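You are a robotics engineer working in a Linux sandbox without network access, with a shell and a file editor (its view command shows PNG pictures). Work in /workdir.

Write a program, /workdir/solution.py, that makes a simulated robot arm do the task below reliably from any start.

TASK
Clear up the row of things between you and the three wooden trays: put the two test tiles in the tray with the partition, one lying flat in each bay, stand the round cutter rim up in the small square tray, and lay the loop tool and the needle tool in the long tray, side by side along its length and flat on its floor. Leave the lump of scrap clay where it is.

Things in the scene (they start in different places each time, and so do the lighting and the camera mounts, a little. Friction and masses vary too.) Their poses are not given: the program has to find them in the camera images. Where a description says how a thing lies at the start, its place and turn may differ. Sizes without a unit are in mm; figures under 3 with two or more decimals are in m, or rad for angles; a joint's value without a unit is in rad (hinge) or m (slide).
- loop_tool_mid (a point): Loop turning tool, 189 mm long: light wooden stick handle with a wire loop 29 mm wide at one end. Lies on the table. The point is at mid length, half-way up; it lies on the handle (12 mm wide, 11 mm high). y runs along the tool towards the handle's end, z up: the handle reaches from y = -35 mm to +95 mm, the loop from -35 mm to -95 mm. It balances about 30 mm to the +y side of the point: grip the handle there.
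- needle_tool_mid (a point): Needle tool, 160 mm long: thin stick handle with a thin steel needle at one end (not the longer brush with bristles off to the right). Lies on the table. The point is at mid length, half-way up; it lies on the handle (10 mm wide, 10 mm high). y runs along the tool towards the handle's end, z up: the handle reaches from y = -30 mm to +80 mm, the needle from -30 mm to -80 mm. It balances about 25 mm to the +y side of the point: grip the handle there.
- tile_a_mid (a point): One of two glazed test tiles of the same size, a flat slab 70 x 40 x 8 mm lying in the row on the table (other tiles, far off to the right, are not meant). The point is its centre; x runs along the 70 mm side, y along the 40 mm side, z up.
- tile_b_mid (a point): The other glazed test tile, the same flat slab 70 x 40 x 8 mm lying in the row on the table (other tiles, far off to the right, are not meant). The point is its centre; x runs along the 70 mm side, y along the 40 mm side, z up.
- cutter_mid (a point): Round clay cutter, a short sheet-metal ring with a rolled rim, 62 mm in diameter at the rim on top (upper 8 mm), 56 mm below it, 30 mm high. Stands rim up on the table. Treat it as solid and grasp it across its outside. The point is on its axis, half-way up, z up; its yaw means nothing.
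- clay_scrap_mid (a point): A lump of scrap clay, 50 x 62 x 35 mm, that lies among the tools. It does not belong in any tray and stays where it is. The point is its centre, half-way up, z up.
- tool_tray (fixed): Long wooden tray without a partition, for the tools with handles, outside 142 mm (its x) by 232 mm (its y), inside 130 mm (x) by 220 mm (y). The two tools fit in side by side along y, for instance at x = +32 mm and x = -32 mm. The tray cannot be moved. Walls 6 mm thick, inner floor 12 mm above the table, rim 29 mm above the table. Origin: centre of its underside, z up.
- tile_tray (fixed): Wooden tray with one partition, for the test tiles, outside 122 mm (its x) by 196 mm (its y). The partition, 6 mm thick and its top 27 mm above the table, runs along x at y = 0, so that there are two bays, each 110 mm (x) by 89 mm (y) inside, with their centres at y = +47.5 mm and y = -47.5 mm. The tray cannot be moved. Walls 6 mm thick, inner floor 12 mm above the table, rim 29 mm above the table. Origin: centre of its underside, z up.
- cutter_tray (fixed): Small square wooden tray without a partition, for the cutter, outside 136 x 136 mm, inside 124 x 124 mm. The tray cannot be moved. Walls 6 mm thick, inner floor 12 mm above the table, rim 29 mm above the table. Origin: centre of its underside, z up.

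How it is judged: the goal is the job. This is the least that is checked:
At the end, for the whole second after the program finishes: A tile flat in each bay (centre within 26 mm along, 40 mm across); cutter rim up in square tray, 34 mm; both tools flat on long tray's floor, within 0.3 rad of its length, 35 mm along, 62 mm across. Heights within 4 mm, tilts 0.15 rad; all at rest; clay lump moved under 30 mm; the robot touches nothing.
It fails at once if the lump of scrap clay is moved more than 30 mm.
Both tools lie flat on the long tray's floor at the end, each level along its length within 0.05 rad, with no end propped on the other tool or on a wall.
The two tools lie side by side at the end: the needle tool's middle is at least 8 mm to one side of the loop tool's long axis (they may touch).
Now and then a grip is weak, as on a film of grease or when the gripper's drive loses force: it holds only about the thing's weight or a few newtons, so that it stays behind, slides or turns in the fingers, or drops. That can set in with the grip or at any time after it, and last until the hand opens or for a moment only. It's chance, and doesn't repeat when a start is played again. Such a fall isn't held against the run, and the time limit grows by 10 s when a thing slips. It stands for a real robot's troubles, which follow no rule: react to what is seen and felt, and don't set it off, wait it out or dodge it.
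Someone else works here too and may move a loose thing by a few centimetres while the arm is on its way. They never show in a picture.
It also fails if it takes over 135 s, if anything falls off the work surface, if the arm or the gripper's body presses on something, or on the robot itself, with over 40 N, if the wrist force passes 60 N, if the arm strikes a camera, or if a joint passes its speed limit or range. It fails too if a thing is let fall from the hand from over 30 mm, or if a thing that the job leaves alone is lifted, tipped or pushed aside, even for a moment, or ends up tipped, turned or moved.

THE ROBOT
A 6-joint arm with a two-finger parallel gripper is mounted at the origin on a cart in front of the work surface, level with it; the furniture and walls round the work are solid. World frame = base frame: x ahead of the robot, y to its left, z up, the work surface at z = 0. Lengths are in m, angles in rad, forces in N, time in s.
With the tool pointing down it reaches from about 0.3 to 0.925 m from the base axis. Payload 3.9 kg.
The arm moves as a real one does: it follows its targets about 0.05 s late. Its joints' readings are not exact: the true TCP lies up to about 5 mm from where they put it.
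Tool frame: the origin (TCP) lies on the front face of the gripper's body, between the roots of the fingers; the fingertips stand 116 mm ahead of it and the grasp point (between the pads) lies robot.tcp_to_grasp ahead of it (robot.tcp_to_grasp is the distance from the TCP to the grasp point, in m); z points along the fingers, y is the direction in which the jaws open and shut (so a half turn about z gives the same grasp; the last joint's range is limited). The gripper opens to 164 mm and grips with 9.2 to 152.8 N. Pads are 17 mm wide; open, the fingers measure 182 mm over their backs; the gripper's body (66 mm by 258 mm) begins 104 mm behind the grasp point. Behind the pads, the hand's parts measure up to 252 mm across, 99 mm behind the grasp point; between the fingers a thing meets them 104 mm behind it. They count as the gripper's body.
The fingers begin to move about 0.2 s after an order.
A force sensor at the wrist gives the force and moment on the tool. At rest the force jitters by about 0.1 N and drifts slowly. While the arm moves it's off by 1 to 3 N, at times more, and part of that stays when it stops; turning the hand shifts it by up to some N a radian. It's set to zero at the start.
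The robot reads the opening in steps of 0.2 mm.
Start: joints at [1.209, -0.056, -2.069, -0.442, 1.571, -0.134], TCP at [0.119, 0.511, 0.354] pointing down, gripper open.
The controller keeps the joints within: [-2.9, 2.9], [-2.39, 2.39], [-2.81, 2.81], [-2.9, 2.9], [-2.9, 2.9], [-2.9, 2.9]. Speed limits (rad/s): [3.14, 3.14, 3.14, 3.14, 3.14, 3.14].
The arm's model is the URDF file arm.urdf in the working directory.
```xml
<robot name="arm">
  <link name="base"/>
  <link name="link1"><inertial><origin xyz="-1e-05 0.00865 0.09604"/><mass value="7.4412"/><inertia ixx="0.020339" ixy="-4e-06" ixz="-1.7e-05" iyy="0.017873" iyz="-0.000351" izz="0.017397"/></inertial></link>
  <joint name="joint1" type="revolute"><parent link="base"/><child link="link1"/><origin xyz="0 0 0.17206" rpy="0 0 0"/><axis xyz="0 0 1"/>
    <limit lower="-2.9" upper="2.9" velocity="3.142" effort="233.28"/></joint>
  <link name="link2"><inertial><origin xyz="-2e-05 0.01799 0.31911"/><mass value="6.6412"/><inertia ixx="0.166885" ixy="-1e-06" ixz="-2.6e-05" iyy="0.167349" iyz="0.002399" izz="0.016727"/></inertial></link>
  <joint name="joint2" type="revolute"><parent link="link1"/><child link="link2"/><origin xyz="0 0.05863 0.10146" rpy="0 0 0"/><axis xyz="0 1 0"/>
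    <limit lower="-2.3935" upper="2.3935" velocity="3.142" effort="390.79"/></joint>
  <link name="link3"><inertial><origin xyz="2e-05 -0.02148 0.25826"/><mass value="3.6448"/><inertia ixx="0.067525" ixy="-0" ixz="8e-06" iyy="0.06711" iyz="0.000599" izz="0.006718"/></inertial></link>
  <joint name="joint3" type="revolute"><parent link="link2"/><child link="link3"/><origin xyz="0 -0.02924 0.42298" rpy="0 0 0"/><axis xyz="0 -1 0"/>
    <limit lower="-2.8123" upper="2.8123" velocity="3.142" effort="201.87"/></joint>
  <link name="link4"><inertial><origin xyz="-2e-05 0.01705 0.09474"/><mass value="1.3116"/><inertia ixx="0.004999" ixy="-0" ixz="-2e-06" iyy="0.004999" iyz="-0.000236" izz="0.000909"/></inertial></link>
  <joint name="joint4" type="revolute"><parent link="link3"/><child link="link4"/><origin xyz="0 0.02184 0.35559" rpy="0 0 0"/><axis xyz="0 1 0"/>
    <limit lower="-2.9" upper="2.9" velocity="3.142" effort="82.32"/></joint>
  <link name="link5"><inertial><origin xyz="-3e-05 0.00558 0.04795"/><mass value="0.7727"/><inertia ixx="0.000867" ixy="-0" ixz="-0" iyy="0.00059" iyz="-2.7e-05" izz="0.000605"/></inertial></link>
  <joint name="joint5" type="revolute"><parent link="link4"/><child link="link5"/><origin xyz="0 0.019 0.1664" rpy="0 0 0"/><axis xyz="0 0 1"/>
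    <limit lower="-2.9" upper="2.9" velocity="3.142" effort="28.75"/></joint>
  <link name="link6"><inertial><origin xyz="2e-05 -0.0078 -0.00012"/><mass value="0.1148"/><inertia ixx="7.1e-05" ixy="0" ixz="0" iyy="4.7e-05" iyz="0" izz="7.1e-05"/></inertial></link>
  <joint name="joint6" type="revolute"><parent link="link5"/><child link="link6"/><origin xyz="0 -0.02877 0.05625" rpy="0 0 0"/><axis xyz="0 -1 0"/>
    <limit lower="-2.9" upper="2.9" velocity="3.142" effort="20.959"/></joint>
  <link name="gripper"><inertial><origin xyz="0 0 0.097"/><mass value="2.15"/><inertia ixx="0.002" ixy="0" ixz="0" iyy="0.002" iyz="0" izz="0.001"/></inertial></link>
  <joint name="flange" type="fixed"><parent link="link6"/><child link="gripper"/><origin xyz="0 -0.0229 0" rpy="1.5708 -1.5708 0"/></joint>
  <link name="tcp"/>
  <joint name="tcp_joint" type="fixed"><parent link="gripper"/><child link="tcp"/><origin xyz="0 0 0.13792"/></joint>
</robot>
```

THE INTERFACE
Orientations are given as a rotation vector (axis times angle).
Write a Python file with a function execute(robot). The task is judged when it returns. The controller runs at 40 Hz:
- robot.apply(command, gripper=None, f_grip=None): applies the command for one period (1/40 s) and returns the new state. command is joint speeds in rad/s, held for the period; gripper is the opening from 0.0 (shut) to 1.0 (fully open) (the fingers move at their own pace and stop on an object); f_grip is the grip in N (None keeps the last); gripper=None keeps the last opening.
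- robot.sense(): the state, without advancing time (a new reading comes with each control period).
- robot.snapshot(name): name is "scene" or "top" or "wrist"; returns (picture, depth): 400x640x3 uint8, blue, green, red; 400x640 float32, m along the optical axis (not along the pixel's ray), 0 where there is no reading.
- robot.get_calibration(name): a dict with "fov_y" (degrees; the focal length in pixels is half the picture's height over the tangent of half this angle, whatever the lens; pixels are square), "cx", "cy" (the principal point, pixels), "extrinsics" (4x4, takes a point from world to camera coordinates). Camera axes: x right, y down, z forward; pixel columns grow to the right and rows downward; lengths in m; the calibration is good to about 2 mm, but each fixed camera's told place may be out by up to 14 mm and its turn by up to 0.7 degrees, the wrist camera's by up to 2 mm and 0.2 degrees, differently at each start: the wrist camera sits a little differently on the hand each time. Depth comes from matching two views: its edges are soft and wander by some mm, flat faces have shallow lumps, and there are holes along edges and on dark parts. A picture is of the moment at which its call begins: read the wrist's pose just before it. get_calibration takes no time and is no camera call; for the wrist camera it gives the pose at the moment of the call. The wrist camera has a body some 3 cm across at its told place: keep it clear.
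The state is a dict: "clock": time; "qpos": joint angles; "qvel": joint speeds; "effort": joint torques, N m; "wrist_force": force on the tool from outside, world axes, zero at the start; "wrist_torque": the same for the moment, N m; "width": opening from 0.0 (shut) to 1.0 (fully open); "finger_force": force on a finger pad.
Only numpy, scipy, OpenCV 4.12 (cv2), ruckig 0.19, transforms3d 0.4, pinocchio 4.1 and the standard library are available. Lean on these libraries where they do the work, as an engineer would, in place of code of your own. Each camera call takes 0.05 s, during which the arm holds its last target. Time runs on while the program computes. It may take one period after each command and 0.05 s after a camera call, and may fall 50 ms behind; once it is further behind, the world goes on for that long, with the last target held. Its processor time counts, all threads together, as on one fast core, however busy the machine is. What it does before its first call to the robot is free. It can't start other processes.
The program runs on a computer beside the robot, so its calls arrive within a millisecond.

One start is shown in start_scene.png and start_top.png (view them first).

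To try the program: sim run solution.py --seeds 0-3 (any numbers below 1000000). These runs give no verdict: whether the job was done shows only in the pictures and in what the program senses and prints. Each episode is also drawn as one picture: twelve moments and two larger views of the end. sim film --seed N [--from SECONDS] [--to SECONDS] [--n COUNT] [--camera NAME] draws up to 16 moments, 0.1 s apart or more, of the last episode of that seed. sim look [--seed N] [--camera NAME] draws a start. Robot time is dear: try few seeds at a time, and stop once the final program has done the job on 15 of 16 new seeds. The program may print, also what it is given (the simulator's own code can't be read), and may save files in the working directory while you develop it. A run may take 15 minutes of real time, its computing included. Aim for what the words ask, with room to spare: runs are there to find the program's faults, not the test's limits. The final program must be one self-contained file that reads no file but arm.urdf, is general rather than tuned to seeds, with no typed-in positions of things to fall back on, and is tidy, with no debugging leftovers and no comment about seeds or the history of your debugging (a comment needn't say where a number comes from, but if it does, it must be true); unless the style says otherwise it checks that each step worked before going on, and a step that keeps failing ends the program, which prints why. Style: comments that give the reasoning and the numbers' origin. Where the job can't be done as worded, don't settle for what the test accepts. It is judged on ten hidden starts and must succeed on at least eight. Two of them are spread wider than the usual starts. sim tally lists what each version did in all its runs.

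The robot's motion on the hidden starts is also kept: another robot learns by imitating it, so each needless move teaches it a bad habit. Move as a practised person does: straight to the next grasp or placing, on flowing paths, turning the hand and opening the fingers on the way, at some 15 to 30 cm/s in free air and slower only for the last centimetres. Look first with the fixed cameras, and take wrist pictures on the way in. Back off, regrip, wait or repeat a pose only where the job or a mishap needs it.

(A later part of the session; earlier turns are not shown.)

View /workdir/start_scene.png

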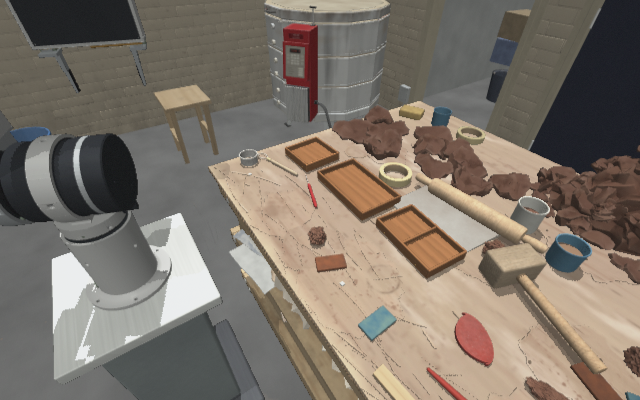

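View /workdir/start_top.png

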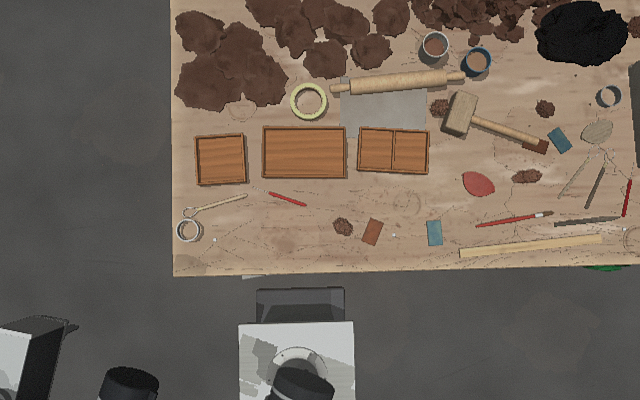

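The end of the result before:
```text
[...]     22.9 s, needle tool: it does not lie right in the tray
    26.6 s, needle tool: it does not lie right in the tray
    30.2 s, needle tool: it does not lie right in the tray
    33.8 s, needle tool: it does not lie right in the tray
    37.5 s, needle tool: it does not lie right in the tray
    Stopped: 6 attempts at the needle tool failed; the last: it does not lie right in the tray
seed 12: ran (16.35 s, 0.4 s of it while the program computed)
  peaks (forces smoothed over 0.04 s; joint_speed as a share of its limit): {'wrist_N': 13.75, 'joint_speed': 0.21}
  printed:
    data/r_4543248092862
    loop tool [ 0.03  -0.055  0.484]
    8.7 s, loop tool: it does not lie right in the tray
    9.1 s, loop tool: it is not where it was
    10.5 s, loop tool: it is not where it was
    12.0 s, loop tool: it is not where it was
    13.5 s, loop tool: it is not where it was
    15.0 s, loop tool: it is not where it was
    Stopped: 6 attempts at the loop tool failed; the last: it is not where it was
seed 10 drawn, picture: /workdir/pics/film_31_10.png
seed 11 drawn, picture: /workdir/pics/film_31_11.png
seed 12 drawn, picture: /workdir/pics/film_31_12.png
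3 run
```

```bash
cd /workdir; awk '$1>17 && $1<24' data/r_4543330685481.txt | cut -c1-140; echo; awk '$1>7 && $1<27' data/r_4543273819611.txt| cut -c1-140; echo;  awk '$1>8 && $1<12.1' data/r_4543248092862.txt| cut -c1-140; ls data/r_4543330685481_01[89]* data/r_4543273819611_0{07,08,19,22}* data/r_4543248092862_0{08,09,10}*
```

```text
 17.02 find_thing 5ms brown tile {'held': True} tip 66 [617.6  95.3  -1.5] d[0.7 0.4 0. ] b 62.6 [0.001 0.013]
 17.60 touch_down 22ms h 31.8 touch None tz -2.3
 18.32 find_thing 11ms brown tile {} tip 73 [625.6 131.6  -2.1] d[-0.1 19.   0. ] b 12.0 [-0.001 -0.009]
 18.35 lies_right 0ms brown tile False [  0.  -70.1]
 18.38 choose_grasp 3ms brown tile 0.000 0.00 0.04 0.009
 18.70 find_thing 9ms brown tile {} tip 121 [624.7 131.5  -2.1] d[-0.9 -0.   0. ] b 12.0 [ 0.003 -0.003]
 18.73 choose_grasp 5ms brown tile -0.021 0.00 0.04 0.009
 19.15 find_thing 13ms brown tile {} tip 78 [625.8 131.7  -2.1] d[1.1 0.1 0. ] b 11.9 [ 0.002 -0.001]
 19.88 touch_down 18ms h 13.8 touch None tz -2.3
 20.80 choose_grasp 2ms brown tile 0.000 0.00 0.04 0.009
 21.15 find_thing 9ms brown tile {} tip 109 [625.  128.7  -2.1] d[-0.8 -3.   0. ] b 12.0 [ 0.002 -0.002]
 21.18 choose_grasp 5ms brown tile 0.000 0.00 0.04 0.009
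 21.70 find_thing 10ms brown tile {} tip 78 [625.2 128.6  -2.1] d[ 0.2 -0.   0. ] b 11.9 [-0.002 -0.005]
 22.40 touch_down 17ms h 13.8 touch None tz -2.3
 23.32 choose_grasp 2ms brown tile 0.000 0.00 0.04 0.009
 23.62 find_thing 11ms brown tile {} tip 101 [624.6 128.5  -2.1] d[-0.6 -0.1  0. ] b 12.0 [ 0.003 -0.004]
 23.65 choose_grasp 4ms brown tile 0.000 0.00 0.04 0.009

  7.33 find_thing 13ms blue tile {} tip 72 [ 613.3  -28.2 -182.2] d[-2.4 13.3 -2.1] b 19.3 [-0.013  0.41 ]
  7.35 lies_right 0ms blue tile False [-1.9 24.2]
  7.38 choose_grasp 2ms blue tile 0.000 3.14 0.04 0.009
  7.65 find_thing 11ms blue tile {} tip 119 [ 612.2  -28.4 -180. ] d[-1.1 -0.2  2.1] b 19.3 [0.    0.409]
  7.67 choose_grasp 5ms blue tile 0.000 1.57 0.07 0.009
  8.88 find_thing 12ms blue tile {} tip 53 [ 612.6  -26.4 -181.4] d[ 0.4  2.  -1.4] b 19.2 [-0.009  0.404]
  9.35 touch_down 12ms h 21.1 touch 28.7 tz -2.1
  9.65 choose_grasp 2ms blue tile 0.000 1.57 0.07 0.009
  9.93 find_thing 10ms blue tile {} tip 96 [ 612.8  -25.9 -181.4] d[0.2 0.6 0. ] b 19.0 [-0.003  0.414]
  9.95 choose_grasp 5ms blue tile 0.000 1.57 0.07 0.004
 10.53 find_thing 13ms blue tile {} tip 79 [ 612.5  -26.6 -180. ] d[-0.3 -0.7  1.4] b 19.2 [0.006 0.418]
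 11.20 touch_down 20ms h 20.8 touch None tz -2.0
 11.47 pick 107ms width 69.7 f 16.0
 12.10 find_tray 16ms tile tray [614.1 -49.3  -0. ] d[-1.   3.2  0. ]
 12.12 find_thing 5ms blue tile {'held': True} tip 68 [ 612.3  -17.1 -180.1] d[-1.8  0.8  0. ] b 65.3 [0.006 0.403]
 12.88 touch_down 30ms h 13.6 touch None tz -2.0
 13.68 find_thing 11ms blue tile {} tip 70 [ 612.7   -1.7 -180. ] d[-2.2  0.1  0. ] b 11.7 [0.001 0.006]
 13.70 lies_right 1ms blue tile True [-1.4 47.6]
 13.70 choose_grasp 3ms needle tool 0.000 0.00 0.01 0.009
 14.47 find_thing 13ms needle tool {} tip 119 [486.5  28.4 -83.8] d[-2.9  2.5  0. ] b -0.9 [0.016 0.   ]
 14.47 wire_vote 2ms -0.50 (had 0.00)
 14.50 choose_grasp 3ms needle tool 0.000 0.00 0.01 0.009
 14.85 find_thing 12ms needle tool {} tip 78 [487.9  30.2 -84.5] d[ 1.3  1.8 -0.7] b -0.5 [0.001 0.   ]
 14.85 wire_vote 3ms -0.50 (had -0.50)
 15.65 touch_down 21ms h 1.8 touch None tz -2.0
 16.00 pick 125ms width 10.2 f 16.0
 17.12 find_tray 20ms long tray [615.4 159.   -0.7] d[  1.7 -43.7  -0.7]
 17.15 find_thing 5ms needle tool {'held': True} tip 66 [ 598.6   83.6 -125.8] d[-1.2 -0.8  0. ] b 62.3 [-0.005  0.   ]
 17.15 wire_vote 3ms -0.44 (had -1.00)
 18.10 touch_down 24ms h 31.8 touch None tz -2.1
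 18.82 find_thing 10ms needle tool {} tip 72 [ 610.2   47.2 -131.7] d[-1.5  1.  -0.7] b 28.5 [0.005 0.   ]
 18.82 wire_vote 2ms 0.01 (had -1.44)
 18.85 find_thing 10ms blue tile {} tip 72 [ 614.5   -1.5 -180. ] d[1.8 0.2 0. ] b 11.9 [-0.001 -0.008]
 18.85 lies_right 0ms blue tile True [ 0.4 47.8]
 18.85 lies_right 0ms needle tool False [ 12.6 -93. ]
 18.88 choose_grasp 3ms needle tool 0.000 0.00 0.01 0.009
 19.00 find_thing 13ms needle tool {} tip 98 [ 610.9   47.9 -131.7] d[0.7 0.7 0. ] b 28.6 [0.001 0.   ]
 19.00 wire_vote 2ms 0.10 (had -1.43)
 19.02 choose_grasp 4ms needle tool 0.000 0.00 0.01 0.009
 19.60 find_thing 11ms needle tool {} tip 79 [ 609.6   46.8 -131.7] d[-1.3 -1.1  0. ] b 28.6 [0.009 0.   ]
 19.60 wire_vote 2ms 0.16 (had -1.33)
 20.20 touch_down 13ms h 30.4 touch None tz -2.1
 20.55 pick 95ms width 10.2 f 16.0
 21.62 find_tray 15ms long tray [613.7 158.    0. ] d[-1.7 -1.   0.7]
 21.65 find_thing 4ms needle tool {'held': True} tip 66 [587.2 124.  -95.6] d[-0.4  0.3  0. ] b 63.2 [0.018 0.   ]
 21.65 wire_vote 2ms -0.36 (had -1.17)
 22.15 touch_down 14ms h 13.8 touch 22.4 tz -2.2
 22.93 find_thing 14ms needle tool {} tip 74 [580.4 135.1 -90.1] d[-3.2  1.7  0. ] b 21.6 [0.191 0.   ]
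 22.93 wire_vote 2ms -0.47 (had -1.53)
 22.95 lies_right 0ms needle tool False [-33.3   2.1]
 22.98 choose_grasp 2ms needle tool 0.000 0.00 0.01 0.009
 23.10 find_thing 13ms needle tool {} tip 100 [580.  134.7 -90.1] d[-0.4 -0.4  0. ] b 21.7 [0.199 0.   ]
 23.10 wire_vote 2ms -0.36 (had -2.00)
 23.12 choose_grasp 4ms needle tool 0.000 0.00 0.01 0.009
 23.68 find_thing 14ms needle tool {} tip 80 [580.  135.1 -90.1] d[-0.   0.4  0. ] b 21.7 [0.2 0. ]
 23.68 wire_vote 3ms -0.36 (had -2.36)
 24.32 touch_down 28ms h 23.5 touch None tz -2.1
 24.68 pick 130ms width 10.2 f 16.0
 25.18 find_tray 19ms long tray [614.  157.7   0. ] d[ 0.3 -0.4  0. ]
 25.20 find_thing 5ms needle tool {'held': True} tip 63 [579.6 134.2 -90.1] d[-0.7 -0.9  0. ] b 60.8 [0.189 0.   ]
 25.20 wire_vote 2ms -0.39 (had -2.71)
 25.77 touch_down 24ms h 13.8 touch 23.6 tz -2.2
 26.55 find_thing 14ms needle tool {} tip 76 [580.7 133.  -90. ] d[-2.1  0.   0. ] b 21.9 [0.195 0.   ]
 26.55 wire_vote 2ms -0.33 (had -3.10)
 26.57 lies_right 0ms needle tool False [-33.3   0.3]
 26.60 choose_grasp 4ms needle tool 0.000 0.00 0.01 0.009
 26.73 find_thing 15ms needle tool {} tip 101 [580.1 133.7 -90. ] d[-0.7  0.8  0. ] b 21.7 [0.193 0.   ]
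 26.73 wire_vote 3ms -0.44 (had -3.43)
 26.75 choose_grasp 5ms needle tool 0.000 0.00 0.01 0.009

  8.68 find_thing 17ms loop tool {} tip 71 [ 639.5 -393.7  -55.8] d[ 15.7 -24.7   3.6] b 27.1 [0.176 0.   ]
  8.68 wire_vote 2ms -0.50 (had -2.00)
  8.70 lies_right 1ms loop tool False [ -2.1 -85.6]
  8.72 choose_grasp 3ms loop tool 0.009 0.00 0.012 0.009
  9.10 find_thing 19ms loop tool {} tip 120 None
  9.10 find_thing 21ms loop tool {} tip 120 None
  9.85 find_thing 25ms loop tool {} tip 140 [ 621.9 -365.4  -58. ] d[-17.6  28.2  -2.1] b 21.0 [0.183 0.   ]
  9.85 wire_vote 2ms -1.00 (had 0.00)
  9.85 lies_right 0ms loop tool False [-17.6 -56.1]
  9.85 choose_grasp 2ms loop tool 0.009 0.00 0.012 0.009
 10.12 find_thing 22ms loop tool {} tip 135 [ 624.2 -368.9  -57.2] d[ 2.3 -3.5  0.7] b 21.6 [0.185 0.   ]
 10.12 wire_vote 1ms -1.00 (had -1.00)
 10.15 choose_grasp 5ms loop tool 0.009 0.00 0.012 0.009
 10.53 find_thing 16ms loop tool {} tip 79 None
 10.53 find_thing 20ms loop tool {} tip 79 None
 11.22 find_thing 25ms loop tool {} tip 141 [ 622.7 -366.4  -58. ] d[-1.4  2.6 -0.7] b 21.2 [0.187 0.   ]
 11.22 wire_vote 2ms -1.00 (had 0.00)
 11.22 lies_right 0ms loop tool False [-16.8 -57. ]
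 11.22 choose_grasp 2ms loop tool 0.009 0.00 0.012 0.009
 11.68 find_thing 21ms loop tool {} tip 122 [ 623.2 -367.6  -57.2] d[ 0.5 -1.2  0.7] b 21.6 [0.185 0.   ]
 11.68 wire_vote 1ms -0.50 (had -1.00)
 11.70 choose_grasp 5ms loop tool 0.009 0.00 0.012 0.009
 12.03 find_thing 14ms loop tool {} tip 76 None
 12.03 find_thing 21ms loop tool {} tip 76 None
data/r_4543248092862_008.62.view
data/r_4543248092862_009.05.view
data/r_4543248092862_009.80.view
data/r_4543248092862_010.07.view
data/r_4543248092862_010.47.view
data/r_4543273819611_007.28.view
data/r_4543273819611_007.60.view
data/r_4543273819611_008.82.view
data/r_4543273819611_019.55.view
data/r_4543273819611_022.88.view
data/r_4543330685481_018.27.view
data/r_4543330685481_018.65.view
data/r_4543330685481_019.10.view
```

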